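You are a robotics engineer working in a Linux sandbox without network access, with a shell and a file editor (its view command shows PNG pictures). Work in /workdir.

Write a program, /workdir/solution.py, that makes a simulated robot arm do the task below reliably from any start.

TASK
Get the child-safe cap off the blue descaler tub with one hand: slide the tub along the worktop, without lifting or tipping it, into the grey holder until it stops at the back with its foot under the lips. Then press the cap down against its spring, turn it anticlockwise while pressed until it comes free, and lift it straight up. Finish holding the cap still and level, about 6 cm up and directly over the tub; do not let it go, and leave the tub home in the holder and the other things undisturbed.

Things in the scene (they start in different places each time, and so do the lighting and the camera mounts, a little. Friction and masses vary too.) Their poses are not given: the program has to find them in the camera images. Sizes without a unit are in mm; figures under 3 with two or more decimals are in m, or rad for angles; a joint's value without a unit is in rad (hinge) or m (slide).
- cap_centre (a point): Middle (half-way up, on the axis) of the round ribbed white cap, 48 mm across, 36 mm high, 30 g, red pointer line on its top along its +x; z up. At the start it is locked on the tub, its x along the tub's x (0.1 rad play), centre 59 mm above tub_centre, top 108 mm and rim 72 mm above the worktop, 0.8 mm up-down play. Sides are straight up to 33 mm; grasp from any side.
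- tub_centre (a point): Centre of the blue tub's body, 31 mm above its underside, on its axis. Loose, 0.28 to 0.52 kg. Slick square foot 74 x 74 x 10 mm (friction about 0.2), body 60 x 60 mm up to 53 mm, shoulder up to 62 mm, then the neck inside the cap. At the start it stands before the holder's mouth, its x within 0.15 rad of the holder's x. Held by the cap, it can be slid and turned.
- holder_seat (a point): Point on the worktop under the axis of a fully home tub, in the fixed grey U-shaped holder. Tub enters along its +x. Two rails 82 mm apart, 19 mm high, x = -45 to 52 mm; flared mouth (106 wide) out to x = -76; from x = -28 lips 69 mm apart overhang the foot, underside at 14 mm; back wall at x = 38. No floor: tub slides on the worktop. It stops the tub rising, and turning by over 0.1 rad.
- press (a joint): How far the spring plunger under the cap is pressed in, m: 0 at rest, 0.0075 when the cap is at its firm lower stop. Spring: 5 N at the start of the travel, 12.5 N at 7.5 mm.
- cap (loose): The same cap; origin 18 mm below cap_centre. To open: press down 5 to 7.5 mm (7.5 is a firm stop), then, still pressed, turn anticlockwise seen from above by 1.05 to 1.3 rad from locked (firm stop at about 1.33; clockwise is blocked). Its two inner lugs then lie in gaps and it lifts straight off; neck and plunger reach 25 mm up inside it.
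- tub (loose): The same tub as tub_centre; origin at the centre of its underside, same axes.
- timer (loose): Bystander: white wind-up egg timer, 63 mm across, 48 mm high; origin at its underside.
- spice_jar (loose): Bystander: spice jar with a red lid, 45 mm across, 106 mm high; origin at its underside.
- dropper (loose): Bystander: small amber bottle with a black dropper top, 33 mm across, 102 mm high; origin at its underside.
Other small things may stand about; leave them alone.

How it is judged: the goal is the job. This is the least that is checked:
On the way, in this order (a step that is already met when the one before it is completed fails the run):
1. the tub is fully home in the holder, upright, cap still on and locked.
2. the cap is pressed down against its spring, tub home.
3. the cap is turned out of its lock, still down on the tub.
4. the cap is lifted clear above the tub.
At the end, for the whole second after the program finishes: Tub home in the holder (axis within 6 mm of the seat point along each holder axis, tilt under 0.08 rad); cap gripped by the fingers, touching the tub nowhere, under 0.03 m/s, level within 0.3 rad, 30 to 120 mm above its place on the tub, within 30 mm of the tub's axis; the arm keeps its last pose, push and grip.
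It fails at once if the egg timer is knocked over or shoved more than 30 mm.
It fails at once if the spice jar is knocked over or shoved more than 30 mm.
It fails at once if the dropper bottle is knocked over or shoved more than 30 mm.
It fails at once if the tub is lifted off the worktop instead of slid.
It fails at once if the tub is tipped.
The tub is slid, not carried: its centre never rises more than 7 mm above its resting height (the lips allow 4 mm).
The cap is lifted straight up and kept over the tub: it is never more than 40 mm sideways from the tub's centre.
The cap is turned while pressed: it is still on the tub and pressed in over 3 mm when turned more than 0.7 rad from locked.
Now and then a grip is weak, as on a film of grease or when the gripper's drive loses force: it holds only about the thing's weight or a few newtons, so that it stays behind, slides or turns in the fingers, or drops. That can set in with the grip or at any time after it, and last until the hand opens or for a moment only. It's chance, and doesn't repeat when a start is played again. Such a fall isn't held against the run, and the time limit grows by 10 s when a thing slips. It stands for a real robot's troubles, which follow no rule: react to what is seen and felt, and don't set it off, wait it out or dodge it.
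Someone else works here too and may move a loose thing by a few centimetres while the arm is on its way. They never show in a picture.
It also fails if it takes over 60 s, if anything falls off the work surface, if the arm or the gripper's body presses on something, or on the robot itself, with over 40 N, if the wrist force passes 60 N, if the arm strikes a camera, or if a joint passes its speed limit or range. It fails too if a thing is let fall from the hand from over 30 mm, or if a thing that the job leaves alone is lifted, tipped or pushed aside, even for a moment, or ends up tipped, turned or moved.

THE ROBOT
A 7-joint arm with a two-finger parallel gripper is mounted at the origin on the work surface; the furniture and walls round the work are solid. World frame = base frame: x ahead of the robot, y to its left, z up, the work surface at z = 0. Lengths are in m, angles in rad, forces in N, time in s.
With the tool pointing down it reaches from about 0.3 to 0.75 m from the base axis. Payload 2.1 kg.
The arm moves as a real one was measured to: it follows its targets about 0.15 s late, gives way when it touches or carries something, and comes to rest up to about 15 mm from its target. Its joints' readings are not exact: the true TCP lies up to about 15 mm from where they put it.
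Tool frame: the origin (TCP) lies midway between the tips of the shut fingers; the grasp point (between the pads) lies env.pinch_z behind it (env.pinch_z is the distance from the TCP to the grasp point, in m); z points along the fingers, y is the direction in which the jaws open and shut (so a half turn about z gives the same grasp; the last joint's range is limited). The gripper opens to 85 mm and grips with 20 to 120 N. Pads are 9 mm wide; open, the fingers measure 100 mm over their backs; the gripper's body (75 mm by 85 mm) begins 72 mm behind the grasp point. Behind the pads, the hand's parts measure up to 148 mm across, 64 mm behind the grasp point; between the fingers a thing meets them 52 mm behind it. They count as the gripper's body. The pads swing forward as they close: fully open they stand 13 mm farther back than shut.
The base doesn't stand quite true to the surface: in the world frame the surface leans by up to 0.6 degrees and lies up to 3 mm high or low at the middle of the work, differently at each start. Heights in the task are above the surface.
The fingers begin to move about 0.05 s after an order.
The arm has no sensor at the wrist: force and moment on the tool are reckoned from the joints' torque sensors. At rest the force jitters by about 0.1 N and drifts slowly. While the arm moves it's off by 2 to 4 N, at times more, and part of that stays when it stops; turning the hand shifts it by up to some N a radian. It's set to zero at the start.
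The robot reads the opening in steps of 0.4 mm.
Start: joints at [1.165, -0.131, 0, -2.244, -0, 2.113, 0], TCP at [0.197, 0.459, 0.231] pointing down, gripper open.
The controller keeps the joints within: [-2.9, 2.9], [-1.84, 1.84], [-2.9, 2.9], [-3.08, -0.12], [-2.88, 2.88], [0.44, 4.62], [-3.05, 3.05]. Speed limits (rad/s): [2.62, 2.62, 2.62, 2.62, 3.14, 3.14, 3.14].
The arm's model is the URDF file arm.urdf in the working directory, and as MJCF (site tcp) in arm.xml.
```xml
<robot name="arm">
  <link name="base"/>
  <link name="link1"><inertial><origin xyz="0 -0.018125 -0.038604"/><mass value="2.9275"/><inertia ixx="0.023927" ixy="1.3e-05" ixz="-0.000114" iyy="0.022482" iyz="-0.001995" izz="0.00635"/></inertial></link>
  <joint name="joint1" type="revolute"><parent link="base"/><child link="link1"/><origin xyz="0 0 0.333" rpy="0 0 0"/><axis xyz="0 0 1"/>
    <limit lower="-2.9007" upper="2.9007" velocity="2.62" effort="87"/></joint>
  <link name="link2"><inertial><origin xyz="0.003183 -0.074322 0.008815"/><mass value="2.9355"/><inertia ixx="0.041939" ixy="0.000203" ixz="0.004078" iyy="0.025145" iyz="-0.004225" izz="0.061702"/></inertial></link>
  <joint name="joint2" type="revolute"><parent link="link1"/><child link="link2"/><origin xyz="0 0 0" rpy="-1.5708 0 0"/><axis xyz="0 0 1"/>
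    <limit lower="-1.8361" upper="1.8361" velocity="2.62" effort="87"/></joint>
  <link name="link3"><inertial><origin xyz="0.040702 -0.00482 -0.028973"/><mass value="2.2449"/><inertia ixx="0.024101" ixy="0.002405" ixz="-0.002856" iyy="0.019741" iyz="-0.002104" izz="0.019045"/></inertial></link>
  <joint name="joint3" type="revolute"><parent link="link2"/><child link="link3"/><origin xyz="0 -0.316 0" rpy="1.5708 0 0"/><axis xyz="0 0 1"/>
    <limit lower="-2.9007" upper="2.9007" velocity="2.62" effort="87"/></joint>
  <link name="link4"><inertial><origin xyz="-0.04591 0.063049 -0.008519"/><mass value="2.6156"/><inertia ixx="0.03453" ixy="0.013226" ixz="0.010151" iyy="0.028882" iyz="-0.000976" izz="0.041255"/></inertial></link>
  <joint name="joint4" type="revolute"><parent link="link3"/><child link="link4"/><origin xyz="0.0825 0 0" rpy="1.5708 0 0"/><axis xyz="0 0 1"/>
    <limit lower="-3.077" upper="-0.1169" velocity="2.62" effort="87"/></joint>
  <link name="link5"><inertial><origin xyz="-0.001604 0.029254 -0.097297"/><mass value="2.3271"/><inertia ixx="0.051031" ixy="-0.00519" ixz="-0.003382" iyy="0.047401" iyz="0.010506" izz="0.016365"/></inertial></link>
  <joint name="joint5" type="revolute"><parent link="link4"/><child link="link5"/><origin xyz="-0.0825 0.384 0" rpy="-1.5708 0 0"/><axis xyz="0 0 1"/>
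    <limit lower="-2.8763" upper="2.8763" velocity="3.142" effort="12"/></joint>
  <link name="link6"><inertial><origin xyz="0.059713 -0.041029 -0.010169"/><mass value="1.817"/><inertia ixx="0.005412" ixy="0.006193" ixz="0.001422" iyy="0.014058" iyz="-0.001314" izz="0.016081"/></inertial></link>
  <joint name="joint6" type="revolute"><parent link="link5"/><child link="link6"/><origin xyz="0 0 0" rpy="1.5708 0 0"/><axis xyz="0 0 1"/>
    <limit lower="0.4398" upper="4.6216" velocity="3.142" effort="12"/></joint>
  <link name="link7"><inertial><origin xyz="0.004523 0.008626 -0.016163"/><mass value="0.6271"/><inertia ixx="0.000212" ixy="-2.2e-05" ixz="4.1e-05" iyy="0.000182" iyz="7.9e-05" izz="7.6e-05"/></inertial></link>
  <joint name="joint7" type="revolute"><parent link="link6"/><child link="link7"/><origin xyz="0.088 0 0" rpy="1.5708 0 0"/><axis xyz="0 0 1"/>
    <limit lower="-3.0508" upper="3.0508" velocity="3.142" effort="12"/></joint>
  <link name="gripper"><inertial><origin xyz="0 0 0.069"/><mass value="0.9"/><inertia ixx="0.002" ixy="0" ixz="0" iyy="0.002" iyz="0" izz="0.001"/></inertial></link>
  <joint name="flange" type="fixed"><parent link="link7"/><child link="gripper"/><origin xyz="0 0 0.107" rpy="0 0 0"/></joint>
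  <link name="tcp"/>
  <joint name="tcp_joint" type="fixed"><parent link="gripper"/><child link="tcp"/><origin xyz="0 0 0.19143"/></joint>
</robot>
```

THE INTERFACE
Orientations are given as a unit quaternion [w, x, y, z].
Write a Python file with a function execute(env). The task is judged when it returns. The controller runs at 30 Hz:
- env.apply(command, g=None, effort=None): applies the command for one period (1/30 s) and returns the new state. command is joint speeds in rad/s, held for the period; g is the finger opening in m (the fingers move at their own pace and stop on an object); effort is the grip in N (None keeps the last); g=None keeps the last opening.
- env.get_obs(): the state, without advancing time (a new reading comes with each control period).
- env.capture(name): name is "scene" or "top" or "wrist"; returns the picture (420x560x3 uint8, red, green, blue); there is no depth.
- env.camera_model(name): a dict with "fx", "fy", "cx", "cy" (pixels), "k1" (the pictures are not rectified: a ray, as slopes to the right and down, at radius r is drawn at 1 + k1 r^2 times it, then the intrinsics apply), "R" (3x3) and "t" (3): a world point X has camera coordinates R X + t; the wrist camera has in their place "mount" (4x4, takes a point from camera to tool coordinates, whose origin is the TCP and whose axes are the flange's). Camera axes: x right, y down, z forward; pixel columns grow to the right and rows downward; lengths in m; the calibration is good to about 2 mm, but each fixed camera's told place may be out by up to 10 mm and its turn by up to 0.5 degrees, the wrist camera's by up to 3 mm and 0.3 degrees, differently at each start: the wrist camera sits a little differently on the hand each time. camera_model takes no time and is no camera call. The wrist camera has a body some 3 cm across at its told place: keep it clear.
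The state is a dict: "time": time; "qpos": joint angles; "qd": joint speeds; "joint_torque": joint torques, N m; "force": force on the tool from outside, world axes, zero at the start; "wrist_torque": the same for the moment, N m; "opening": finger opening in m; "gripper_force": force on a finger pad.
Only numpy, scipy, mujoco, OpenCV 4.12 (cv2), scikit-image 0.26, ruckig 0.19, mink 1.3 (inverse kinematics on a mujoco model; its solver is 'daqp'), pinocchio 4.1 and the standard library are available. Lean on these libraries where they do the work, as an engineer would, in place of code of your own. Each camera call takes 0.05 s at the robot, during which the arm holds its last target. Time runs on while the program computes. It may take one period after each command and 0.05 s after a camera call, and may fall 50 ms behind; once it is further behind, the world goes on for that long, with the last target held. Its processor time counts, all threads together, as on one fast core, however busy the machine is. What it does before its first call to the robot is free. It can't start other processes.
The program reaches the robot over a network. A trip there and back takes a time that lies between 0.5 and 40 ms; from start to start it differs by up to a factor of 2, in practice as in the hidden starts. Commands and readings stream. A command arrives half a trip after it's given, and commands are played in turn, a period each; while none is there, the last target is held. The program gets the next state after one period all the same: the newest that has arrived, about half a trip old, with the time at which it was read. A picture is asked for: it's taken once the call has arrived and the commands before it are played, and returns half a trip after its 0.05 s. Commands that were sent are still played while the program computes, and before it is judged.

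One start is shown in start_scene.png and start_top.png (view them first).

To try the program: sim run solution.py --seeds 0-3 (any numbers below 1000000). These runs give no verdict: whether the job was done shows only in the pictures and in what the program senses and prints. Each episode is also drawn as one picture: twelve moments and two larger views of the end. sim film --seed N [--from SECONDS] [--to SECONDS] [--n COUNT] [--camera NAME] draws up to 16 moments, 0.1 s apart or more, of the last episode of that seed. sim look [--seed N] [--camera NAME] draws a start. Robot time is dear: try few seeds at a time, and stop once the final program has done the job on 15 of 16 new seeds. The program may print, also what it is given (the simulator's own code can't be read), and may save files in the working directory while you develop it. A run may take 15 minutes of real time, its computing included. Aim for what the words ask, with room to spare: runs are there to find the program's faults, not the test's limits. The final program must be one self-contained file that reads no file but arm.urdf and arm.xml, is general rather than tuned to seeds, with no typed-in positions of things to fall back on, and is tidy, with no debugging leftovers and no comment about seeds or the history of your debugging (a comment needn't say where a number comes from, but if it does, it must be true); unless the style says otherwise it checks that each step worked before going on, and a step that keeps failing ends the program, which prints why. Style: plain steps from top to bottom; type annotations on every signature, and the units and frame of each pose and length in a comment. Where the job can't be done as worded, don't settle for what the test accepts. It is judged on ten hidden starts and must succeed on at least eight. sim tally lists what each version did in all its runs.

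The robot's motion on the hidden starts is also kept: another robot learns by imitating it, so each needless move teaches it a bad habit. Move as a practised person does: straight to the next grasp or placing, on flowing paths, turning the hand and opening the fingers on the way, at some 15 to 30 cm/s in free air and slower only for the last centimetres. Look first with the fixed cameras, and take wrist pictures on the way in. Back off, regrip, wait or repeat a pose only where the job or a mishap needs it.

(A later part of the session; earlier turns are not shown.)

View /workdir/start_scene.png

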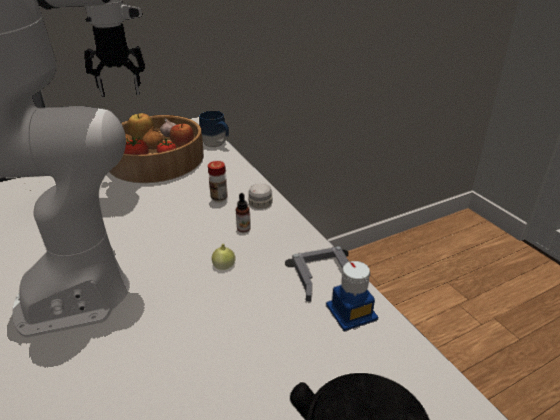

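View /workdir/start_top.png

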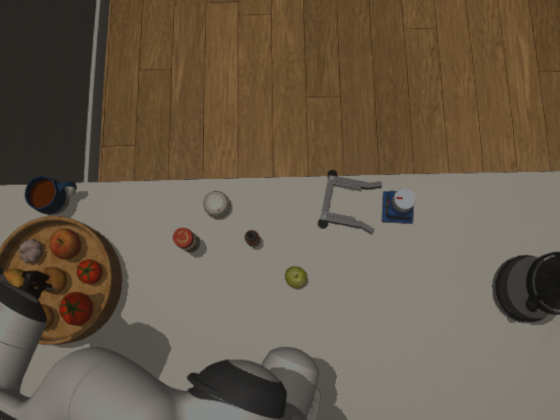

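```bash
cd /workdir && wc -l solution.py && sim run solution.py --seeds 200-203
```

```bash
cd /workdir && sed -n 1,460p solution.py
```

```bash
cd /workdir && sed -n 460,940p solution.py
```

```text
936 solution.py
seed 200: ran (10.95 s, 0.21 s of it while the program computed)
  peaks (forces smoothed over 0.04 s; joint_speed as a share of its limit): {'wrist_N': 21.48, 'joint_speed': 0.51}
  printed:
    Done: the tub is at (1.3, -0.1) mm from the seat; the cap is turned 1.22 rad and held 58 mm up, 2 mm from the tub's axis.
seed 201: ran (10.97 s, 0.2 s of it while the program computed)
  peaks (forces smoothed over 0.04 s; joint_speed as a share of its limit): {'wrist_N': 21.28, 'joint_speed': 0.5}
  printed:
    Done: the tub is at (1.1, -0.2) mm from the seat; the cap is turned 1.21 rad and held 58 mm up, 3 mm from the tub's axis.
seed 202: ran (11.17 s, 0.2 s of it while the program computed)
  peaks (forces smoothed over 0.04 s; joint_speed as a share of its limit): {'wrist_N': 21.4, 'joint_speed': 0.52}
  printed:
    Done: the tub is at (1.2, 0.7) mm from the seat; the cap is turned 1.21 rad and held 58 mm up, 1 mm from the tub's axis.
seed 203: ran (11.0 s, 0.2 s of it while the program computed)
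  peaks (forces smoothed over 0.04 s; joint_speed as a share of its limit): {'wrist_N': 21.45, 'joint_speed': 0.52}
  printed:
    Done: the tub is at (1.0, 1.0) mm from the seat; the cap is turned 1.21 rad and held 58 mm up, 2 mm from the tub's axis.
seed 200 drawn, picture: /workdir/pics/film_27_200.png
seed 201 drawn, picture: /workdir/pics/film_27_201.png
seed 202 drawn, picture: /workdir/pics/film_27_202.png
seed 203 drawn, picture: /workdir/pics/film_27_203.png
4 run
```

```text
"""Slide the descaler tub into its holder, then press, turn and lift off its child-safe cap.

Units are m, rad, N and s unless a comment says otherwise. "World" is the base frame as the joint
readings give it; wrist pictures are placed in it too, so the readings' offsets cancel out.
A "pose" is [x, y, z, yaw] of the downward-pointing TCP in the world. The arm's plan has two more
entries, the hand's lean about the world's x and y, which are zero unless a cap needs levelling.
"""
from dataclasses import dataclass
from typing import Any, Callable, Iterator

import cv2
import mujoco
import numpy as np
from ruckig import InputParameter, Ruckig, Trajectory
from scipy.optimize import least_squares
from scipy.spatial.transform import Rotation

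Array = np.ndarray
cv2.setNumThreads(1)

PERIOD = 1 / 30          # s, of the controller
PICTURE_TIME = 0.05      # s, of a camera call
TRIES = 5                # grasps, before giving up

CAP_RIM = 0.072          # m above the worktop, cap on the tub and unpressed
CAP_HEIGHT = 0.036       # m
CAP_WIDTH = 0.048        # m
POINTER = np.array([[0.0053, 0, 0.019], [0.0192, 0, 0.019]])    # m, cap's axes, from its centre: the red line's ends
GRASP_HEIGHT = 0.007     # m, TCP above the cap's rim: the fingers clear the tub's shoulder when pressing
HOME_X = 0.001           # m along the holder's x, tub's axis when its foot meets the back wall
PRESS_TRAVEL = 0.0075    # m, to the cap's firm lower stop
SPRING = (5.0, 12.5)     # N, at the start and the end of that travel
PRESS_FORCE = 17.0       # N, enough to keep the cap on its stop
LOWEST_AT_REST = -0.007  # m above its place that an unpressed cap may seem to be: half turned, its lugs hold it down
LOWEST_PRESSED = -0.012  # m, the same for a pressed cap
OPEN_TURN = 1.19         # rad from locked, amid the 1.05 to 1.3 where the lugs are free
LIFT = 0.06              # m, cap above its place on the tub at the end
MOST_LEAN = 0.55         # rad of the hand from upright, within the wrist's range
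WIDE_OPEN = 0.085        # m, finger opening
GRIP = 60.0              # N
SLIP = 3.5               # pixels that the red line may stray in the wrist picture while the cap is held
ABOVE = np.array([0, 0, 0.06, 0])    # m, world: from the grasp pose to where the fingers clear the cap's top


class StepFailed(Exception):
    """A step did not work, and may be tried again."""


class GiveUp(Exception):
    """The job cannot go on."""


def wrap(angle: float) -> float:
    """The same angle within half a turn of zero."""
    return (angle + np.pi) % (2 * np.pi) - np.pi


def about_z(angle: float) -> Array:
    """Rotation matrix about the z axis."""
    c, s = np.cos(angle), np.sin(angle)
    return np.array([[c, -s, 0], [s, c, 0], [0, 0, 1]])


# ---------------------------------------------------------------- the arm

@dataclass
class Stroke:
    """A smooth rest-to-rest change of pose. Strokes add up, so overlapping ones blend."""
    change: Array           # [x, y, z (m), yaw, lean about x, lean about y (rad)], world
    start: float            # s
    progress: Trajectory    # from 0 to 1

    @property
    def end(self) -> float:
        return self.start + self.progress.duration

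    def at(self, time: float) -> Array:
        """Rows: the change made so far, its speed and its acceleration."""
        return np.outer(self.progress.at_time(np.clip(time - self.start, 0, self.progress.duration)), self.change)


class Arm:
    """Follows a sum of strokes, making up for the arm's lag, springiness and joint friction."""

    # The arm's response, fitted to a recorded motion: springs and dampers at the joints and the flange.
    DELAY = 0.072                                                     # s
    JOINT_SPRING = np.array([40, 30, 50, 25, 35, 25, 10])             # N m/rad
    JOINT_DAMPER = np.array([4.9, 6.1, 4.8, 5.6, 3.0, 1.8, 0.9])      # N m s/rad
    JOINT_FRICTION = np.array([0.8, 1.0, 0.8, 0.9, 0.7, 0.9, 0.45])   # N m
    FLANGE_SPRING = np.array([670, 670, 670, 13, 13, 13])             # N/m, N m/rad
    FLANGE_DAMPER = np.array([26, 26, 26, 1.7, 1.7, 1.7])             # N s/m, N m s/rad
    USED = [0, 1, 3, 4, 5, 6]                                         # joint 3 stays where it starts
    TOP_SPEED = 2.3                                                   # rad/s

    def __init__(self, env: Any) -> None:
        self.env = env
        self.model = mujoco.MjModel.from_xml_path("arm.xml")
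        self.model.opt.gravity[:] = 0
        self.data = mujoco.MjData(self.model)
        self.state = env.get_obs()
        self.target = self.state["qpos"].copy()    # rad, the controller's joint target
        self.planned = self.target.copy()          # rad, joints on the planned path
        self.origin = np.r_[self.pose(), 0, 0]     # pose and lean to which the strokes are added
        self.strokes: list[Stroke] = []
        self.trim = np.zeros(6)                    # m and rad, world: learnt offset of the target
        self.free = np.ones(3)                     # 1 for each world axis that nothing blocks: only those are trimmed
        self.push = 0.0                            # N, to exert downwards at the TCP
        self.opening = WIDE_OPEN                   # m, ordered

    @property
    def time(self) -> float:
        return self.state["time"]

    def tool(self, joints: Array) -> tuple[Array, Array]:
        """The TCP's position (m) and rotation matrix in the world."""
        self.data.qpos[:] = joints
        mujoco.mj_kinematics(self.model, self.data)
        return self.data.site_xpos[0].copy(), self.data.site_xmat[0].reshape(3, 3).copy()

    def pose(self, joints: Array | None = None) -> Array:
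        """The pose at the given joint angles, or at the latest reading."""
        position, rotation = self.tool(self.state["qpos"] if joints is None else joints)
        return np.r_[position, np.arctan2(rotation[1, 0], rotation[0, 0])]

    def miss(self, joints: Array, pose: Array) -> tuple[Array, Array]:
        """The twist (m, rad, world) that takes the TCP at `joints` to a pose and lean; and the Jacobian."""
        position, rotation = self.tool(joints)
        mujoco.mj_comPos(self.model, self.data)
        jacobian = np.zeros((6, 7))
        mujoco.mj_jacSite(self.model, self.data, jacobian[:3], jacobian[3:], 0)
        upright = Rotation.from_matrix(about_z(pose[3]) @ np.diag([1, -1, -1]) @ rotation.T)
        turn = Rotation.from_rotvec([*pose[4:], 0]) * upright
        return np.r_[pose[:3] - position, turn.as_rotvec()], jacobian

    def plan_at(self, time: float) -> Array:
        """Rows: the planned pose and lean, their speed and their acceleration."""
        return sum((stroke.at(time) for stroke in self.strokes), np.outer([1, 0, 0], self.origin))

    @property
    def goal(self) -> Array:
        """The pose at which the plan ends."""
        return self.plan_at(np.inf)[0, :4]

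    @property
    def time_left(self) -> float:
        return max((stroke.end for stroke in self.strokes), default=0.0) - self.time

    def move_by(self, change: Array, speed: float, at_least: float = 0.3, after: float = 0.0) -> Stroke:
        """Add a stroke (m, rad, world) at `speed` m/s; a rad counts as 0.08 m. It lasts `at_least` s."""
        change = np.pad(change, (0, 6 - len(change)))
        length = max(np.linalg.norm(change[:3]), 0.08 * np.linalg.norm(change[3:]), 1e-3)
        limits = InputParameter(1)
        limits.current_position, limits.target_position = [0.0], [1.0]
        limits.max_velocity = [speed / length]
        limits.max_acceleration = [3 * speed / length]
        limits.max_jerk = [min(15 * speed / length, 32 / at_least ** 3)]
        progress = Trajectory(1)
        Ruckig(1).calculate(limits, progress)
        self.strokes.append(Stroke(change, self.time + self.DELAY + after, progress))
        return self.strokes[-1]

    def move_to(self, pose: Array, speed: float, at_least: float = 0.3) -> Stroke:
        """Add the stroke that makes the plan end at `pose`."""
        return self.move_by(pose - self.goal, speed, at_least)

    def lean_to(self, lean: Array) -> None:
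        """Add the stroke that leans the hand about the TCP by `lean` (rad about the world's x and y)."""
        self.move_by(np.r_[np.zeros(4), lean - self.plan_at(np.inf)[0, 4:]], 0.04)

    def halt(self, coast: float = 0.12) -> None:
        """Drop the plan and any push, and come to rest where the hand would be in `coast` s."""
        planned, speed, _ = self.plan_at(self.time)
        self.origin, self.strokes, self.push = np.r_[self.pose(), planned[4:]] + coast * speed, [], 0.0

    def step(self, ahead: float = 0.0) -> None:
        """Command one period of the plan, aiming `ahead` s further along it."""
        error, _ = self.miss(self.state["qpos"], self.plan_at(self.time)[0])
        pose, speed, acceleration = self.plan_at(self.time + PERIOD + self.DELAY + ahead)
        inverse = np.zeros((7, 6))
        for _ in range(3):
            rest, jacobian = self.miss(self.planned, pose)
            inverse[self.USED] = np.linalg.inv(jacobian[:, self.USED])
            self.planned += inverse @ rest

        flange = np.zeros((6, 7))
        mujoco.mj_jacBody(self.model, self.data, flange[:3], flange[3:], self.model.body("gripper").id)
        spring = np.diag(self.JOINT_SPRING) + flange.T * self.FLANGE_SPRING @ flange
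        damper = np.diag(self.JOINT_DAMPER) + flange.T * self.FLANGE_DAMPER @ flange
        as_twist = [0, 1, 2, 4, 5, 3]
        self.data.qvel[:], self.data.qacc[:] = inverse @ speed[as_twist], inverse @ acceleration[as_twist]
        mujoco.mj_inverse(self.model, self.data)
        heading = self.data.qvel + 4.0 * inverse @ error    # rad/s: the way each joint has to go against its friction
        torque = (self.data.qfrc_inverse + damper @ self.data.qvel - jacobian[2] * self.push
                  + 0.85 * self.JOINT_FRICTION * np.tanh(heading / 0.02))

        learning = np.r_[2.0 * self.free, [1.5] * 3]    # 1/s
        self.trim = np.clip(self.trim + PERIOD * learning * np.clip(error, -0.004, 0.004), -0.02, 0.02)
        wanted = self.planned + np.linalg.solve(spring, torque) + inverse @ (self.trim + 0.3 * error)
        command = (wanted - self.target) / PERIOD
        command /= max(1.0, np.abs(command).max() / self.TOP_SPEED)
        self.target += command * PERIOD
        self.state = self.env.apply(command, g=self.opening, effort=GRIP)

    def run(self, duration: float) -> None:
        """Follow the plan for `duration` s."""
        until = self.time + duration
        while self.time < until - PERIOD / 2:
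            self.step()

    def wrist_picture(self) -> tuple[Array, Array]:
        """A wrist picture taken without breaking stride, and the joint angles at its moment."""
        self.step(ahead=PICTURE_TIME / 2)
        before = self.state
        image = self.env.capture("wrist")
        self.state = self.env.get_obs()
        return image, before["qpos"] + before["qd"] * max(self.time - PICTURE_TIME - before["time"], 0)


# ---------------------------------------------------------------- seeing

WHITE, GREY, BLACK, BLUE, RED = range(5)    # paints; the worktop counts as white


class View:
    """A picture with the camera's rotation and centre (m) in the frame of the things it shows."""

    def __init__(self, image: Array, lens: dict, rotation: Array, centre: Array) -> None:
        self.rotation, self.centre, self.k1 = rotation, centre, lens["k1"]
        self.focal, self.middle = np.array([lens["fx"], lens["fy"]]), np.array([lens["cx"], lens["cy"]])
        self.size = np.array(image.shape[1::-1])
        r, g, b = cv2.split(image.astype(np.float32))
        self.dark = -(r + g + b + 45)
        self.blue = np.maximum(b - r, 0) / 25
        self.red = np.maximum(r - g, 0) / 50
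        self.pure_red = np.minimum(r - g, r - 2 * g + b)    # near zero for wood and yellow
        black = cv2.blur(self.dark - 100 * self.blue, (3, 3)) > -115
        self.hand = cv2.dilate(black.astype(np.uint8), np.ones((7, 7), np.uint8))

    def project(self, points: Array) -> Array:
        """Pixels of points (m)."""
        local = (points - self.centre) @ self.rotation
        slope = local[..., :2] / local[..., 2:]
        return slope * (1 + self.k1 * (slope ** 2).sum(-1, keepdims=True)) * self.focal + self.middle

    def at_height(self, pixels: Array, height: float) -> Array:
        """The points (m) at z = `height` that are seen at `pixels`."""
        drawn = slope = (np.atleast_2d(pixels) - self.middle) / self.focal
        for _ in range(4):
            slope = drawn / (1 + self.k1 * (slope ** 2).sum(-1, keepdims=True))
        rays = np.c_[slope, np.ones(len(slope))] @ self.rotation.T
        return self.centre + rays * (height - self.centre[2]) / rays[:, 2:]

    def best_shift(self, pixels: Array, normals: Array, paint: int, reach: int) -> tuple[Array, float]:
        """The shift (pixels, up to `reach`) that lays an outline on edges of its paint, and the match, 0 to 1."""
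        corner = np.floor(pixels.min(0)).astype(int)
        cells = np.round(pixels - corner).astype(int)
        template = np.zeros((*(cells.max(0)[::-1] + 1), 2), np.float32)
        template[cells[:, 1], cells[:, 0]] = normals
        size = np.array(template.shape[1::-1]) + 2 * reach
        patch = cv2.getRectSubPix(self.blue if paint == BLUE else self.dark, size, corner - reach + (size - 1) / 2)
        patch = cv2.GaussianBlur(patch if paint == BLUE else -4 * np.log(-patch), (0, 0), 1.0)
        slope = np.dstack([cv2.Sobel(patch, -1, 1, 0), cv2.Sobel(patch, -1, 0, 1)])
        slope /= np.hypot(slope[..., :1], slope[..., 1:]) + 1.0
        _, match, _, best = cv2.minMaxLoc(cv2.matchTemplate(slope, template, cv2.TM_CCORR))
        return np.array(best, float) - reach, match / len(pixels)


@dataclass
class Outline:
    """Samples of a model's visible edges."""
    points: Array     # m, in the model's frame
    pixels: Array
    normals: Array    # unit, in the picture, towards the stronger paint
    paints: Array
    bodies: Array     # number of the body that carries each sample


class Shape:
    """A jointed model of boxes and discs, whose joint values are fitted to the edges in a picture."""

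    def __init__(self, bodies: str) -> None:
        self.model = mujoco.MjModel.from_xml_string(
            f'<mujoco><compiler angle="radian"/><worldbody>{bodies}</worldbody></mujoco>')
        self.data = mujoco.MjData(self.model)
        samples, geoms = [], []    # each sample: a point on an edge (m) and the normals of the faces that meet there
        for geom, (size, kind) in enumerate(zip(self.model.geom_size, self.model.geom_type)):
            gap = 0.003 if size.max() > 0.01 else 0.001    # m between samples
            if kind == mujoco.mjtGeom.mjGEOM_BOX:
                for axis, u, v in np.ndindex(3, 2, 2):
                    count = int(2 * size[axis] / gap)
                    for along in (2 * np.arange(count) + 1) / max(count, 1) - 1:
                        sample = np.roll([[along, 2 * u - 1, 2 * v - 1], [0, 2 * u - 1, 0], [0, 0, 2 * v - 1]], axis, 1)
                        samples.append([sample[0] * size, sample[1], sample[2]])
            else:
                for angle in np.arange(0, 2 * np.pi, 0.002 / size[0]):
                    out = about_z(angle)[:, 0]
                    samples += [[out * size[0] + [0, 0, up * size[1]], out, [0, 0, up]] for up in (-1, 1)]
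            geoms += [geom] * (len(samples) - len(geoms))
        self.samples, self.geoms = np.array(samples), np.array(geoms)

    def outline(self, view: View, values: Array) -> Outline:
        """The edges between different paints that the view shows at the joint `values`."""
        model, data = self.model, self.data
        data.qpos[:] = values
        mujoco.mj_kinematics(model, data)
        placed = self.samples @ data.geom_xmat.reshape(-1, 3, 3).transpose(0, 2, 1)[self.geoms]
        points = data.geom_xpos[self.geoms] + placed[:, 0]
        facing = np.einsum("nfi,ni->nf", placed[:, 1:], points - view.centre)
        rim = facing.prod(1) < 0
        geoms, faces = self.geoms[rim], placed[rim, 1:]
        out = np.einsum("nfi,nf->ni", faces, np.abs(facing[rim, ::-1]))
        out /= np.linalg.norm(out, axis=1, keepdims=True)
        points = points[rim] + out * model.geom_user[geoms]

        own, hit = model.geom_group[geoms], np.zeros(1, np.int32)
        behind = np.full(len(geoms), WHITE)
        for i, ray in enumerate(points + 2e-4 * out - view.centre):
            share = mujoco.mj_ray(model, data, view.centre, ray, None, 1, -1, hit)
            if share > 0:
                behind[i] = model.geom_group[hit[0]] if share > 0.999 else own[i]

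        pixels = view.project(points)
        along = view.project(points + 1e-3 * np.cross(faces[:, 0], faces[:, 1])) - pixels
        normals = along[:, ::-1] * [1, -1] / np.linalg.norm(along, axis=1, keepdims=True)
        normals *= np.sign(((view.project(points + 1e-3 * out) - pixels) * normals).sum(1) * (behind - own))[:, None]
        paints = np.maximum(own, behind)
        column, row = np.clip(pixels, 0, view.size - 1).astype(int).T
        shown = ((own != behind) & (pixels > 4).all(1) & (pixels < view.size - 5).all(1)
                 & ((view.hand[row, column] == 0) | (paints == BLACK)))
        return Outline(points[shown], pixels[shown], normals[shown], paints[shown], model.geom_bodyid[geoms[shown]])

    def sensitivity(self, view: View, outline: Outline) -> Array:
        """Pixels that each sample moves along its normal per m or rad of each joint."""
        hinged = self.model.jnt_type == mujoco.mjtJoint.mjJNT_HINGE
        points = outline.points[:, None]
        motion = np.where(hinged[:, None], np.cross(self.data.xaxis, points - self.data.xanchor), self.data.xaxis)
        motion *= (self.model.jnt_bodyid <= outline.bodies[:, None])[..., None]
        moved = view.project(points + 1e-5 * motion) - outline.pixels[:, None]
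        return np.einsum("nji,ni->nj", moved, outline.normals) / 1e-5

    @staticmethod
    def edges_near(view: View, outline: Outline, reach: float) -> tuple[Array, Array]:
        """Offsets (pixels) along each normal, and the strength, 0 to 1, of the edge found at each."""
        offsets = np.arange(-reach - 1.5, reach + 1.6, 0.5)
        line = outline.pixels[:, None] + offsets[:, None] * outline.normals[:, None]
        beside = 0.7 * outline.normals[:, None, ::-1] * [1, -1]
        grey = outline.paints <= BLACK
        profile = np.zeros(line.shape[:2])
        channels = (view.dark, grey), (view.blue, outline.paints == BLUE), (view.red, outline.paints == RED)
        for channel, rows in channels:
            for side in (-1, 0, 1) if rows.any() else ():
                spots = (line[rows] + side * beside[rows]).astype(np.float32)
                profile[rows] += cv2.remap(channel, spots, None, cv2.INTER_LINEAR, borderMode=cv2.BORDER_REPLICATE) / 3
        rise = profile[:, 3:] - profile[:, :-3]
        left, peak, right = rise[:, :-2], rise[:, 1:-1], rise[:, 2:]
        where = offsets[1:-4] + 0.75 + 0.25 * (left - right) / np.minimum(left - 2 * peak + right, -1e-6)
        strength = peak / np.where(grey[:, None], -(profile[:, 4:-1] + profile[:, 1:-4]) / 8, 1)
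        return where, np.minimum(strength, 1) * ((peak > left) & (peak >= right) & (strength > 0.25))

    def fit(self, view: View, guess: Array, spread: Array, reaches: tuple = (6, 2.5)) -> tuple[Array, Array]:
        """Joint values near `guess` (give or take `spread`), and for each paint the share of its edges found."""
        values = guess.copy()
        for reach in reaches:
            outline, drawn = self.outline(view, values), values
            if len(outline.points) < 20:
                return guess, np.zeros(RED + 1)
            moves = self.sensitivity(view, outline)
            where, strength = self.edges_near(view, outline, reach)
            rows, scaled = np.arange(len(where)), moves * spread
            for tolerance in np.geomspace(reach / 1.5, 0.6, 6):
                weights = strength / (1 + ((where - (moves @ (values - drawn))[:, None]) / tolerance) ** 2) ** 2
                best = weights.argmax(1)
                weighted = scaled.T * weights[rows, best]
                values = guess + spread * np.linalg.solve(weighted @ scaled + np.eye(len(guess)),
                                                          weighted @ (where[rows, best] - moves @ (guess - drawn)))
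        found = (strength[rows, best] > 0) & (np.abs(where[rows, best] - moves @ (values - drawn)) < 1.2)
        counts = np.bincount(outline.paints, minlength=RED + 1)
        return values, np.bincount(outline.paints, found, RED + 1) / np.maximum(counts, 10)


def box(paint: int, x: tuple, y: tuple, z: tuple, rounding: float = 0.0, yaw: float = 0.0) -> str:
    """A box between the given limits (mm, body frame), with rounded edges (mm), turned about its middle."""
    limits = np.array([x, y, z]) / 1000
    middle, half = (" ".join(map(str, v)) for v in (limits.mean(1), np.ptp(limits, axis=1) / 2 - rounding / 1000))
    return f'<geom type="box" group="{paint}" pos="{middle}" size="{half}" euler="0 0 {yaw}" user="{rounding / 1000}"/>'


def disc(paint: int, x: float, y: float, z: tuple, radius: float) -> str:
    """An upright cylinder (mm, body frame)."""
    return (f'<geom type="cylinder" group="{paint}" pos="{x / 1000} {y / 1000} {sum(z) / 2000}" '
            f'size="{radius / 1000} {(z[1] - z[0]) / 2000}" user="0"/>')


SLIDES = '<joint type="slide" axis="1 0 0"/><joint type="slide" axis="0 1 0"/><joint type="slide" axis="0 0 1"/>'
YAW = '<joint axis="0 0 1"/>'
TILTS = '<joint axis="1 0 0" pos="0 0 {0}"/><joint axis="0 1 0" pos="0 0 {0}"/>'    # about a point {0} m up

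# The open fingers' black pads, tool frame.
PADS = Shape(f"<body>{SLIDES}"
             + "".join(box(BLACK, (-4.5, 4.5), (42.7 * side, 44.3 * side), (-50.5, -13)) for side in (1, -1))
             + "</body>")

# The holder carries the tub and the tub carries the cap. The sizes are the task's, refined and completed from pictures.
THINGS = Shape(
    f"<body>{SLIDES}{TILTS.format(0)}{YAW}" + box(GREY, (38, 51.6), (-50, 50), (0, 19), 1.4)
    + "".join(box(GREY, (-45, 51.7), (41 * side, 55 * side), (0, 19), 1.4)
              + box(GREY, (-28, 48), (34.5 * side, 48 * side), (14, 19), 0.5)
              + box(GREY, (-76.6, -41.5), (46.6 * side, 58.3 * side), (0, 19), 1.4, -0.353 * side)
              + disc(BLACK, 44, 60.3 * side, (0, 2.6), 12.7) for side in (1, -1))
    + f"<body>{SLIDES}{YAW}" + box(BLUE, (-37, 37), (-37, 37), (0, 10), 1.5)
    + box(BLUE, (-30, 30), (-30, 30), (0, 53), 6.4) + disc(BLUE, 0, 0, (40, 62), 26)
    + f"<body>{SLIDES}{YAW}{TILTS.format(CAP_RIM + CAP_HEIGHT / 2)}" + disc(WHITE, 0, 0, (72, 108), 24.7)
    + box(RED, (5.3, 19.2), (-2.4, 2.4), (108.5, 108.9)) + "</body></body></body>")


class Layout:
    """Where the things are: the joint values of THINGS. The parts below are views of `values`."""

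    def __init__(self, values: Array) -> None:
        self.values = np.pad(values, (0, 16 - len(values)))    # those not given are zero
        self.seat = self.values[0:3]      # m, world
        self.angles = self.values[3:6]    # rad, world: the holder's tilts about x and y, and its yaw
        self.tub = self.values[6:10]      # x, y, z (m) and yaw (rad) in the holder's frame
        self.cap = self.values[10:14]     # x, y, z (m) and turn (rad) from its locked place, tub's frame
        self.tilt = self.values[14:16]    # rad, the cap about its own x and y

    @property
    def axes(self) -> Array:
        """The holder's rotation matrix in the world."""
        return Rotation.from_euler("XYZ", self.angles).as_matrix()

    def cap_pose(self) -> Array:
        """[x, y, z, yaw] in the world of the middle of the cap's rim, were the cap level about its centre."""
        in_holder = self.tub[:3] + about_z(self.tub[3]) @ (self.cap[:3] + [0, 0, CAP_RIM])
        return np.r_[self.seat + self.axes @ in_holder, self.angles[2] + self.tub[3] + self.cap[3]]

    def cap_axes(self) -> Array:
        """The cap's rotation matrix in the world."""
        return self.axes @ Rotation.from_euler("ZXY", [self.tub[3] + self.cap[3], *self.tilt]).as_matrix()

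    def pointer_ends(self) -> Array:
        """The inner and outer end of the cap's red line (m, world)."""
        return self.cap_pose()[:3] + self.axes[:, 2] * CAP_HEIGHT / 2 + POINTER @ self.cap_axes().T

    def put_cap(self, pose: Array, with_tub: bool) -> None:
        """Bring the cap's rim to a world pose, by sliding the tub or by moving the cap on it."""
        change = pose - self.cap_pose()
        change = np.r_[self.axes.T @ change[:3], wrap(change[3])]
        if with_tub:
            self.tub += change * [1, 1, 0, 1]
        else:
            self.cap += np.r_[about_z(-self.tub[3]) @ change[:3], change[3]]

    def describe(self) -> str:
        tub, cap = 1000 * self.tub[:2], 1000 * self.cap[:3]    # mm
        return (f"the tub is at ({tub[0]:.1f}, {tub[1]:.1f}) mm from the seat; the cap is turned {self.cap[3]:.2f} rad "
                f"and held {cap[2]:.0f} mm up, {np.hypot(*cap[:2]):.0f} mm from the tub's axis")

    def cap_is_askew(self) -> bool:
        return np.linalg.norm(self.tilt) > 0.11
```

```text
        return np.linalg.norm(self.tilt) > 0.11

    def tub_is_home(self, gap: float = 0.004) -> bool:
        """Whether the tub is between the rails and within `gap` m of the back wall."""
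        return self.tub[0] > HOME_X - gap and abs(self.tub[1]) < 0.0055


def spread(place: float, cap: float, tilt: float = 0.002) -> Array:
    """How far off a layout may be: the seat's and the tub's place (m), the cap's height (m) and its tilt (rad)."""
    play = min(cap, 0.001)    # m, of the cap on the neck
    return np.r_[place, place, place, 0.004, 0.004, 0.03, place, place, 0.0005, 0.1, play, play, cap, 0.1, tilt, tilt]


def align(view: View, layout: Layout, paint: int, reach: int) -> float:
    """Shift the tub (BLUE) or the whole layout (GREY) to its best match within `reach` pixels; return the match."""
    outline = THINGS.outline(view, layout.values)
    part = outline.paints == BLUE if paint == BLUE else outline.paints <= BLACK
    if part.sum() < 20:
        return 0.0
    shift, match = view.best_shift(outline.pixels[part], outline.normals[part], paint, reach)
    middle = outline.pixels[part].mean(0)
    before, after = view.at_height(np.array([middle, middle + shift]), outline.points[part, 2].mean())
    if paint == BLUE:
        layout.tub[:2] += (layout.axes.T @ (after - before))[:2]
    else:
        layout.seat += after - before
    return match


def find_things(view: View) -> Layout:
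    """The layout in a fixed camera's picture: the blue thing in reach that best fits a tub before a holder."""
    bluish = (cv2.blur(view.blue, (3, 3)) > -0.003 * view.dark).astype(np.uint8)
    _, _, stats, middles = cv2.connectedComponentsWithStats(cv2.morphologyEx(bluish, cv2.MORPH_CLOSE, np.ones((5, 5))))
    best, best_match = None, 0.0
    for middle in middles[1:][stats[1:, cv2.CC_STAT_AREA] > 100]:
        spot = view.at_height(middle, 0.02)[0] * [1, 1, 0]
        if not 0.25 < np.linalg.norm(spot) < 0.8:
            continue
        tubs = [Layout(np.r_[spot, 0, 0, yaw]) for yaw in np.arange(0, np.pi / 2, 0.2)]
        for tub in tubs:
            tub.seat[0] -= 1.0    # keeps the holder out of the way while the tub alone is matched
            tub.tub[:3] = tub.axes.T @ [1.0, 0, 0]
        matches = [align(view, tub, BLUE, 14) for tub in tubs]
        tub_pose = tubs[np.argmax(matches)].cap_pose() * [1, 1, 0, 1]
        for quarter, skew in np.ndindex(4, 5):
            yaw = wrap(tub_pose[3] + quarter * np.pi / 2 + (skew - 2) * 0.1)
            layout = Layout(np.r_[tub_pose[:3] + about_z(yaw) @ [0.15, 0, 0], 0, 0, yaw, -0.15])
            match = align(view, layout, GREY, 30) * max(matches)
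            if match > best_match:
                layout.put_cap(np.r_[tub_pose[:3], tub_pose[3] + quarter * np.pi / 2], with_tub=True)
                best, best_match = layout, match
    if best is None:
        raise StepFailed("no blue tub in sight")
    values, found = THINGS.fit(view, best.values, spread(0.003, 0.0003), (3, 2, 2))
    if found[GREY] < 0.4 or found[BLUE] < 0.5:
        raise StepFailed("no tub before a holder in sight")
    return Layout(values)


def find_pointer(view: View, near: Array, reach: float) -> Array | None:
    """Pixels of the cap's red line: the patch of its colour and size closest to the pixel `near`, within `reach`."""
    window = cv2.getRectSubPix(view.pure_red, (int(2 * reach) + 30,) * 2, tuple(near))
    reddish = view.pure_red > np.clip(0.4 * window.max(), 16, 30)
    _, labels, stats, middles = cv2.connectedComponentsWithStats(reddish.astype(np.uint8))
    areas = stats[:, cv2.CC_STAT_AREA]
    distances = np.where((areas > 60) & (areas < 700), np.linalg.norm(middles - near, axis=1), np.inf)
    if distances.min() > reach:
        return None
    return cv2.findNonZero((labels == distances.argmin()).astype(np.uint8))[:, 0]


def cap_guesses(view: View, layout: Layout, pointer: Array) -> Iterator[tuple[Layout, Array]]:
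    """Layouts with their spreads: the cap as it was, then level or askew with its red line on the pixels `pointer`."""
    middle, across = pointer.mean(0), np.linalg.eigh(np.cov(pointer.T))[1][:, 0]

    def placed(height: float, turn: float, tilt: Array) -> Layout:
        guess = Layout(layout.values)
        sway = about_z(turn) @ [tilt[1], -tilt[0], 0] * 0.014    # m: a cap askew on the neck leans out of its axis
        guess.cap[:], guess.tilt[:] = [sway[0], sway[1], height, turn], tilt
        return guess

    def solved(make: Callable[[Array], Layout], start: list) -> Layout:
        def misfit(unknowns: Array) -> Array:
            inner, outer = view.project(make(unknowns).pointer_ends())
            return np.r_[(inner + outer) / 2 - middle, (outer - inner) @ across]
        return make(least_squares(misfit, start, max_nfev=6).x)

    turn = layout.cap[3]
    yield layout, spread(0.002, 0.001)
    yield solved(lambda x: placed(x[1], turn + x[0], np.zeros(2)), [0, 0]), spread(0.002, 0.003)
    for height in (0.0, 0.006, 0.012, 0.018):
        yield solved(lambda x: placed(height, turn + x[0], x[1:]), [0, 0, 0]), spread(0.002, 0.004, 0.1)


def find_cap(view: View, layout: Layout, lowest: float) -> tuple[Layout, Array] | None:
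    """The layout with the cap as the view shows it, over `lowest` m above its place; and its red line's pixel."""
    pointer = find_pointer(view, view.project(layout.pointer_ends().mean(0)), 110)
    if pointer is None:
        return None
    best, best_match = None, 1.0
    for guess, doubt in cap_guesses(view, layout, pointer):
        values, found = THINGS.fit(view, guess.values, doubt, (6, 3, 2))
        fitted = Layout(values)
        match = found[BLUE] + found[RED] - min(np.linalg.norm(fitted.tilt), 0.1)
        if match > best_match and found[GREY] > 0.35 and lowest < fitted.cap[2] < 0.09:
            best, best_match = fitted, match
        if best_match > 1.7:
            break
    return None if best is None else (best, pointer.mean(0))


# ---------------------------------------------------------------- the job

class Job:
    """The arm, what is known of the things, and the steps of the task."""

    def __init__(self, env: Any) -> None:
        self.env = env
        self.arm = Arm(env)
        self.lens = env.camera_model("wrist")
        self.mount = np.array(self.lens["mount"])    # camera to tool, m
        self.layout = Layout(np.zeros(0))
        self.held = np.zeros(4)      # gripped cap's rim from the TCP (m, axes that yaw with the hand) and its yaw (rad)
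        self.mark = np.zeros(2)      # wrist pixel of the red line when the cap was gripped

    # Looking and feeling

    def wrist_view(self) -> tuple[View, Array]:
        """A wrist picture placed in the world, and the pose it was taken at."""
        image, joints = self.arm.wrist_picture()
        position, rotation = self.arm.tool(joints)
        view = View(image, self.lens, rotation @ self.mount[:3, :3], position + rotation @ self.mount[:3, 3])
        return view, self.arm.pose(joints)

    def refit(self, view: View, doubt: Array) -> bool:
        """Fit the layout to a view, expecting the tub on the worktop; keep the result if holder and tub match."""
        self.layout.tub[2] = 0
        values, found = THINGS.fit(view, self.layout.values, doubt)
        good = found[GREY] > 0.35 and found[BLUE] > 0.45
        if good:
            self.layout = Layout(values)
        return good

    def look_ahead(self) -> bool:
        """Update the layout on the way in, when the tub may have been moved; return whether it was seen."""
        view, _ = self.wrist_view()
        known = self.layout
        for twist in (0.0, 0.3, -0.3):
            self.layout = Layout(known.values)
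            self.layout.tub[3] += twist
            self.layout.cap[:] = 0
            align(view, self.layout, GREY, 40)
            align(view, self.layout, BLUE, 70)
            if self.refit(view, spread(0.005, 0.0003)):
                return True
        self.layout = known
        return False

    def look_for_cap(self, lowest: float) -> bool:
        """Update the layout after a mishap; return whether the cap is seen over `lowest` m above its place."""
        view, _ = self.wrist_view()
        if not self.layout.tub_is_home():
            align(view, self.layout, BLUE, 30)
        seen = find_cap(view, self.layout, lowest)
        if seen is not None:
            self.layout = seen[0]
        return seen is not None

    def look_while_holding(self, sliding: bool = False) -> None:
        """Update the layout with the cap in the hand, and check that it has not slipped."""
        view, pose = self.wrist_view()
        self.layout.put_cap(pose + np.r_[about_z(pose[3]) @ self.held[:3], self.held[3]], with_tub=sliding)
        if find_pointer(view, self.mark, SLIP) is None:
            raise StepFailed("the cap slipped in the fingers")
        if not self.refit(view, spread(0.002, 0.0005)):
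            raise StepFailed("lost sight of the tub or the holder")
        self.held[3] += 0.5 * wrap(self.layout.cap_pose()[3] - pose[3] - self.held[3])

    def cap_in_fingers(self) -> bool:
        """Whether the opening fits the cap, which is wider between the pads when askew."""
        return -0.005 < self.arm.state["opening"] - CAP_WIDTH < 0.012

    def hold_on(self, duration: float) -> None:
        """Follow the plan for `duration` s, feeling that the cap stays gripped and that the hand keeps to the plan."""
        arm = self.arm
        until = arm.time + duration
        while arm.time < until - PERIOD / 2:
            arm.step()
            astray = arm.pose() - arm.plan_at(arm.time)[0, :4]
            if not self.cap_in_fingers():
                raise StepFailed("the cap is out of the fingers")
            if arm.state["gripper_force"] < GRIP / 4:
                raise StepFailed("the grip went weak")
            if arm.push > 0 and astray[2] < -0.006:
                raise StepFailed("the fingers slid down the cap")
            if np.linalg.norm(astray[:3]) > 0.009 or abs(wrap(astray[3])) > 0.12:
                raise StepFailed("the hand is held back")

    # Poses

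    def grasp_pose(self, yaw: float) -> Array:
        """The pose with the fingers round the cap."""
        return np.r_[self.layout.cap_pose()[:3] + [0, 0, GRASP_HEIGHT], yaw]

    def hand_pose_for(self, layout: Layout) -> Array:
        """The pose at which the held cap is where `layout` has it."""
        cap = layout.cap_pose()
        yaw = self.arm.goal[3] + wrap(cap[3] - self.held[3] - self.arm.goal[3])
        return np.r_[cap[:3] - about_z(yaw) @ self.held[:3], yaw]

    def home_pose(self) -> Array:
        """The pose that holds the tub square and lightly against the back wall, resting on the worktop."""
        layout = Layout(self.layout.values)
        layout.tub[:] = [HOME_X + 0.003, 0, 0, 0]
        if abs(layout.cap[3]) < 0.15:    # still locked: aim for the middle of its play
            layout.cap[:] = [0, 0, -0.0005, 0]
        return self.hand_pose_for(layout)

    def cap_at(self, height: float, turn: float) -> Array:
        """The pose that holds the cap on the tub's axis, `height` m above its place and turned by `turn` rad."""
        layout = Layout(self.layout.values)
        layout.cap[:] = [0, 0, height, turn]
        return self.hand_pose_for(layout)

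    def cap_is_free(self) -> bool:
        """Whether the cap's lugs are in the gaps, or it has been off and now perches on the neck."""
        _, _, height, turn = self.layout.cap
        perched = height > 0.005 or np.linalg.norm(self.layout.tilt) > (0.11 if turn > 0.95 else 0.25)
        return perched or abs(turn - OPEN_TURN) < 0.08

    # Steps

    def survey(self) -> None:
        """Find the things with a fixed camera, and the wrist camera's true place from the pads it sees."""
        for name in ("top", "scene", "top"):
            lens = self.env.camera_model(name)
            try:
                self.layout = find_things(View(self.env.capture(name), lens, lens["R"].T, -lens["R"].T @ lens["t"]))
                break
            except StepFailed as trouble:
                print(f"{name} camera: {trouble}.")
        else:
            raise GiveUp("the tub and the holder were not found")
        view = View(self.arm.wrist_picture()[0], self.lens, self.mount[:3, :3], self.mount[:3, 3])
        shift, found = PADS.fit(view, np.zeros(3), np.full(3, 0.002), (10, 5, 2.5))
        if found[BLACK] > 0.5:
            self.mount[:3, 3] -= shift

    def reach(self) -> None:
        """Swing across and down round the cap, the jaws along the holder's x so that a pad does the pushing."""
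        arm = self.arm
        bearing = np.arctan2(self.layout.seat[1], self.layout.seat[0])
        yaw = bearing + wrap(2 * (self.layout.angles[2] + np.pi / 2 - bearing)) / 2
        swing = arm.move_to(self.grasp_pose(yaw) + ABOVE, 0.28)
        arm.run(arm.time_left - 1.0)
        descent = None
        while descent is None or descent.end - arm.time > 0.35:
            if arm.time > swing.end + 5.0:
                raise GiveUp("the wrist camera does not see the tub standing still")
            arm.run(0.13)
            if not self.look_ahead():
                continue
            if np.linalg.norm((self.grasp_pose(yaw) - arm.goal)[:2]) > 0.008:    # the tub is not where it was thought
                if descent is not None:
                    arm.halt(coast=0.03)
                    arm.move_by((self.grasp_pose(yaw) + ABOVE - arm.goal) * [0, 0, 1, 0], 0.3, 0.2)
                    descent = None
                arm.move_to(self.grasp_pose(yaw) + ABOVE, 0.2, 0.5)
            elif descent is None:
                arm.move_to(self.grasp_pose(yaw) + ABOVE, 0.15, 0.4)
                if arm.time_left < 0.7:
                    descent = arm.move_by(-ABOVE, 0.13, 0.7, after=max(arm.time_left - 0.55, 0))
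            else:
                arm.move_to(self.grasp_pose(yaw), 0.15)

    def grip(self) -> None:
        """Close on the cap as the fingers arrive round it, and note how it sits in the hand."""
        arm = self.arm
        arrive_by = arm.time + max(arm.time_left, 0) + 1.0
        while np.any(np.abs(arm.goal - arm.pose())[:3] > [0.002, 0.002, 0.005]) and arm.time < arrive_by:
            arm.step()
        if arm.pose()[2] - arm.goal[2] > 0.008:
            raise StepFailed("the fingers cannot get down round the cap")
        arm.opening = 0.0
        close_by = arm.time + 0.8
        while arm.state["gripper_force"] < GRIP / 2 and arm.time < close_by:
            arm.step()
        arm.free[2] = 0
        view, pose = self.wrist_view()
        if not self.cap_in_fingers():
            raise StepFailed("the fingers missed the cap")
        if arm.state["gripper_force"] < GRIP / 2:
            raise StepFailed("the grip is weak")
        seen = find_cap(view, self.layout, LOWEST_AT_REST)
        if seen is None:
            raise StepFailed("the gripped cap is not seen")
        self.layout, self.mark = seen
        offset = self.layout.cap_pose() - pose
        self.held = np.r_[about_z(-pose[3]) @ offset[:3], offset[3]]

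    def slide_home(self) -> None:
        """Square the tub up to the holder's mouth while sliding it in to the back wall."""
        arm = self.arm
        change = self.home_pose() - arm.goal
        inward = np.r_[self.layout.axes[:, 0] * (self.layout.axes[:, 0] @ change[:3]), 0]
        squaring = arm.move_by(change - inward, 0.08, 0.5)
        room = max(-0.09 - self.layout.tub[0], 0)    # m that the tub may advance before it has to be square
        head_start = max(squaring.progress.duration - 0.35 - room / 0.15, 0)
        slide = arm.move_by(inward, 0.14, 0.6, after=head_start)
        while slide.end - arm.time > 0.7:
            self.hold_on(0.25)
            self.look_while_holding(sliding=True)
            arm.move_to(self.home_pose(), 0.05, 0.35)
        self.hold_on(slide.end - arm.time - 0.25)
        arm.free[:] = 0
        self.hold_on(slide.end - arm.time - 0.05)
        for _ in range(3):
            self.look_while_holding(sliding=True)
            if self.layout.tub_is_home(gap=0.0015):
                return
            arm.move_by(np.r_[0.003 * self.layout.axes[:, 0], 0], 0.05)
            self.hold_on(arm.time_left)
        raise StepFailed("the tub stopped short of the back of the holder")

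    def push_with_spring(self, until: float, rest: float) -> None:
        """Follow the plan up to the time `until`, pushing against a spring that is met at TCP height `rest` (m)."""
        depths = [-0.001, 0.0005, PRESS_TRAVEL - 0.0005, PRESS_TRAVEL]    # m below `rest`
        while self.arm.time < until:
            depth = rest - self.arm.plan_at(self.arm.time + PERIOD + Arm.DELAY)[0, 2]
            self.arm.push = np.interp(depth, depths, [0, *SPRING, PRESS_FORCE])
            self.hold_on(PERIOD)

    def press(self) -> None:
        """Press the cap down to its stop."""
        arm = self.arm
        arm.free[:] = 0
        pressed = self.cap_at(-PRESS_TRAVEL, self.layout.cap[3])
        unloaded = arm.state["force"][2]    # N, world
        self.push_with_spring(arm.move_to(pressed, 0.08, 0.55).end - 0.05, pressed[2] + PRESS_TRAVEL)
        for _ in range(3):
            self.look_while_holding()
            on_stop = arm.state["force"][2] - unloaded > SPRING[1] + 5
            if -self.layout.cap[2] > (0.0035 if on_stop else 0.006):
                return
            arm.push += 3.0
            self.hold_on(0.2)
        raise StepFailed("the cap does not go down")

    def turn(self) -> None:
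        """Turn the pressed cap anticlockwise about its own axis until its lugs are in the gaps."""
        arm = self.arm
        for _ in range(3):
            stroke = arm.move_by((self.cap_at(0, OPEN_TURN) - arm.goal) * [1, 1, 0, 1], 0.11, 0.4)
            while stroke.end - arm.time > 0.6:
                self.hold_on(0.2)
                self.look_while_holding()
                arm.move_by((self.cap_at(0, OPEN_TURN) - arm.goal) * [0, 0, 0, 1], 0.11)
            self.hold_on(stroke.end - arm.time - 0.1)
            self.look_while_holding()
            if abs(self.layout.cap[3] - OPEN_TURN) < 0.06:
                break
        else:
            raise StepFailed("the cap does not turn")
        if not self.layout.tub_is_home():
            raise StepFailed("the tub came away from the back of the holder")

    def lift(self) -> None:
        """Let the spring up, lift the cap straight off and hold it over the tub."""
        arm = self.arm
        lifted = self.cap_at(LIFT, self.layout.cap[3])
        rise = arm.move_by((lifted - arm.goal) * [1, 1, 1, 0], 0.08)
        if self.layout.cap_is_askew():    # it leaves the plunger along its own axis
            aside = 0.025 * self.layout.cap_axes()[:2, 2]    # m, world
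            arm.move_by(aside, 0.08, 0.7)
            arm.move_by(-aside, 0.08, 0.5, after=rise.progress.duration - 0.5)
        while arm.push > 0:
            self.push_with_spring(arm.time + PERIOD, lifted[2] - LIFT)
        while arm.time < rise.end:
            self.hold_on(0.13)
            self.look_while_holding()
            arm.free[:] = self.layout.cap[2] > 0.02
        if abs(self.layout.cap[2] - LIFT) > 0.01 or np.linalg.norm(self.layout.cap[:2]) > 0.01:
            raise StepFailed("the cap is not where it should be, over the tub")
        if not self.layout.tub_is_home(gap=0.006):
            raise StepFailed("the tub came away from the back of the holder")

    def level(self) -> None:
        """Lean the hand so that a cap which was picked up askew is level."""
        righting = Rotation.align_vectors(self.layout.axes[:, 2], self.layout.cap_axes()[:, 2])[0]
        self.arm.lean_to(righting.as_rotvec()[:2] * min(1.0, MOST_LEAN / righting.magnitude()))
        self.hold_on(self.arm.time_left)
        if find_pointer(self.wrist_view()[0], self.mark, SLIP) is None:
            raise StepFailed("the cap slipped in the fingers")

    def set_down(self) -> None:
        """Bring the cap to where it rests on the relaxed plunger, stopping if it is lost or meets something."""
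        arm = self.arm
        lowest = self.layout.seat[2] + CAP_RIM - 0.004    # m, world: the fingertips stay above the tub's shoulder
        height = max(arm.pose()[2] - self.layout.cap[2], lowest)    # m, world
        arm.move_to(np.r_[arm.goal[:2], height, arm.goal[3]], 0.08, 0.5)
        while arm.time_left > -0.1 and self.cap_in_fingers() and arm.pose()[2] - arm.plan_at(arm.time)[0, 2] < 0.006:
            arm.step()
        arm.halt()

    def let_go(self) -> None:
        """After a mishap, open the hand; an unlocked cap is first brought to rest, lest it drop or spring off."""
        arm = self.arm
        arm.halt()
        arm.free[:] = 0
        if self.cap_in_fingers() and self.look_for_cap(LOWEST_PRESSED):
            _, _, height, turn = self.layout.cap
            in_hand = self.layout.cap_pose()[2] + CAP_HEIGHT > arm.pose()[2]
            if in_hand and (height > 0.005 or (turn > 1.0 and height < -0.001)):
                self.set_down()
        arm.opening = WIDE_OPEN
        open_by = arm.time + 1.0
        while arm.state["opening"] < CAP_WIDTH + 0.02 and arm.time < open_by:
            arm.step()
        arm.free[:] = 1

    def cap_at_rest(self) -> bool:
        """Look until two pictures in a row show the cap in the same place on the tub; return whether they did."""
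        before = None
        for _ in range(6):
            on_tub = self.look_for_cap(LOWEST_AT_REST) and self.layout.cap[2] < 0.025
            now = self.layout.pointer_ends()[1] if on_tub else None    # m, world
            if now is not None and before is not None and np.linalg.norm(now - before) < 0.002:
                return True
            before = now
            self.arm.run(0.07)
        return False

    def reach_again(self) -> None:
        """Bring the open fingers back round the cap, going over its top if it is not between them."""
        arm = self.arm
        arm.lean_to(np.zeros(2))
        for _ in range(3):
            seen = self.cap_at_rest()
            grasp = self.grasp_pose(arm.goal[3])
            if seen and abs((about_z(-grasp[3]) @ (grasp - arm.goal)[:3])[1]) < 0.012:
                arm.move_to(grasp, 0.15)
                return
            arm.move_to(np.r_[arm.goal[:2], self.layout.seat[2] + CAP_RIM + GRASP_HEIGHT, arm.goal[3]] + ABOVE, 0.15)
            if seen:
                arm.run(arm.time_left - 0.25)
                arm.move_by((grasp - arm.goal) * [1, 1, 0, 0], 0.15)
            arm.run(arm.time_left)
        raise GiveUp("the cap is no longer upright on the tub")


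def execute(env: Any) -> None:
    """Do the job; after a mishap, take the cap afresh and go on from where things stand."""
    job = Job(env)
    try:
        job.survey()
        job.reach()
        for tries_left in reversed(range(TRIES)):
            try:
                job.grip()
                if not job.layout.tub_is_home(gap=0.004 if job.cap_is_free() else 0.002):
                    job.slide_home()
                if not job.cap_is_free():
                    job.press()
                    job.turn()
                job.lift()
                if job.layout.cap_is_askew():
                    job.level()
                print(f"Done: {job.layout.describe()}.")
                return
            except StepFailed as trouble:
                print(f"Mishap: {trouble}.")
                job.let_go()
                if not tries_left:
                    raise GiveUp(f"{trouble}, after {TRIES} grasps") from trouble
                job.reach_again()
    except GiveUp as reason:
        print(f"Stopped: {reason}.")
```

View /workdir/pics/film_27_200.png

```bash
cd /workdir && sim run solution.py --seeds 204-207
```

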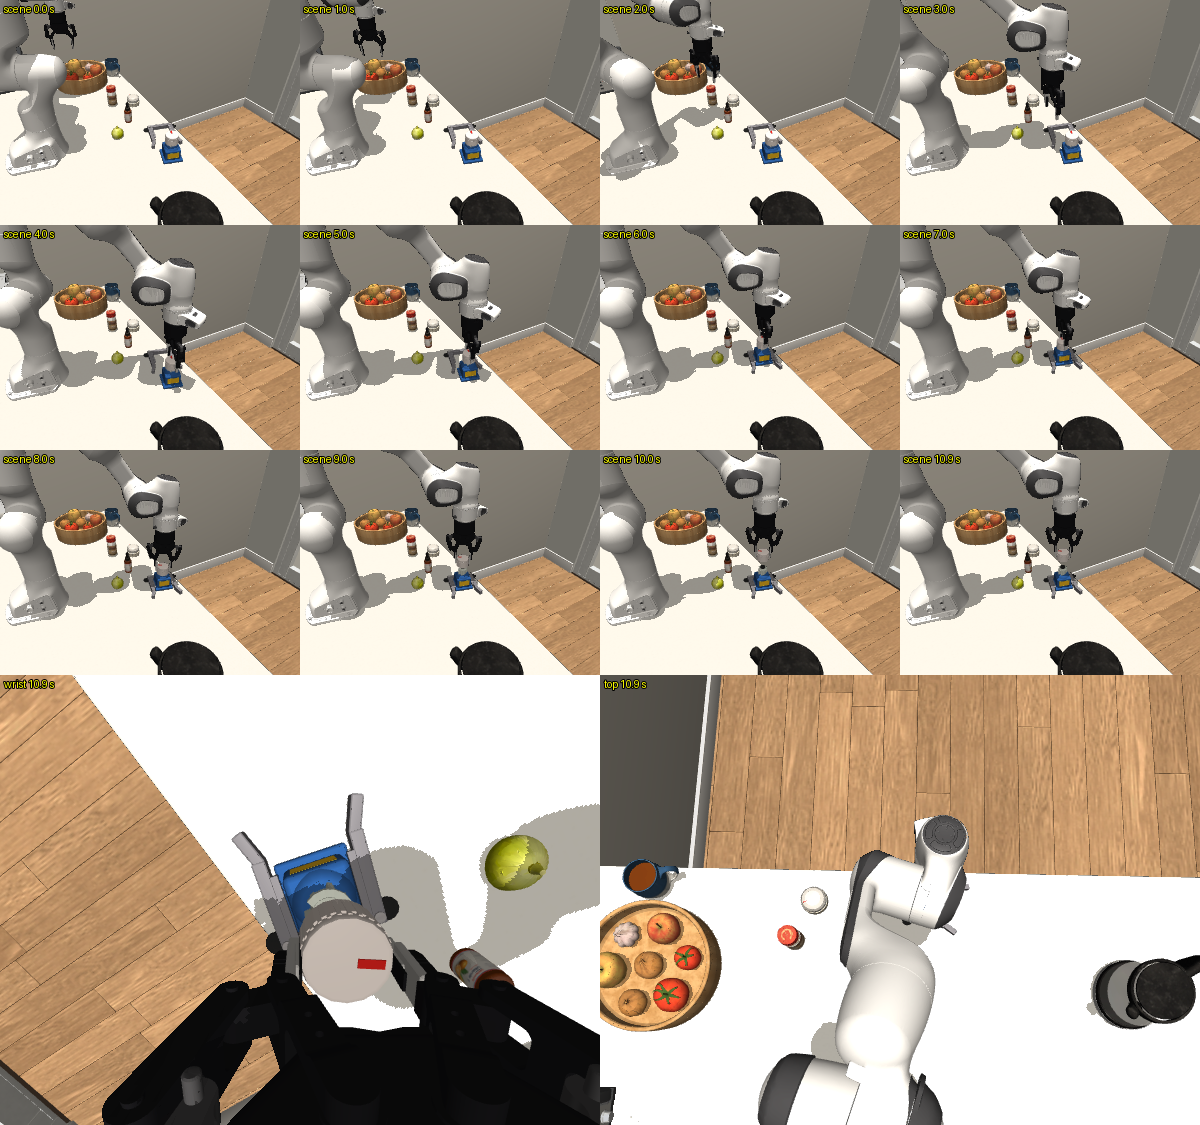

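```text
seed 204: ran (10.8 s, 0.13 s of it while the program computed)
  peaks (forces smoothed over 0.04 s; joint_speed as a share of its limit): {'wrist_N': 20.7, 'joint_speed': 0.5}
  printed:
    Done: the tub is at (0.6, 0.0) mm from the seat; the cap is turned 1.21 rad and held 58 mm up, 1 mm from the tub's axis.
seed 205: ran (11.11 s, 0.21 s of it while the program computed)
  peaks (forces smoothed over 0.04 s; joint_speed as a share of its limit): {'wrist_N': 21.89, 'joint_speed': 0.5}
  printed:
    Done: the tub is at (1.0, -0.5) mm from the seat; the cap is turned 1.20 rad and held 58 mm up, 2 mm from the tub's axis.
seed 206: ran (11.02 s, 0.12 s of it while the program computed)
  peaks (forces smoothed over 0.04 s; joint_speed as a share of its limit): {'wrist_N': 21.17, 'joint_speed': 0.51}
  printed:
    Done: the tub is at (1.1, 0.2) mm from the seat; the cap is turned 1.21 rad and held 58 mm up, 2 mm from the tub's axis.
seed 207: ran (10.9 s, 0.2 s of it while the program computed)
  peaks (forces smoothed over 0.04 s; joint_speed as a share of its limit): {'wrist_N': 21.77, 'joint_speed': 0.5}
  printed:
    Done: the tub is at (1.0, 0.5) mm from the seat; the cap is turned 1.19 rad and held 58 mm up, 2 mm from the tub's axis.
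seed 204 drawn, picture: /workdir/pics/film_31_204.png
seed 205 drawn, picture: /workdir/pics/film_31_205.png
seed 206 drawn, picture: /workdir/pics/film_31_206.png
seed 207 drawn, picture: /workdir/pics/film_31_207.png
4 run
```

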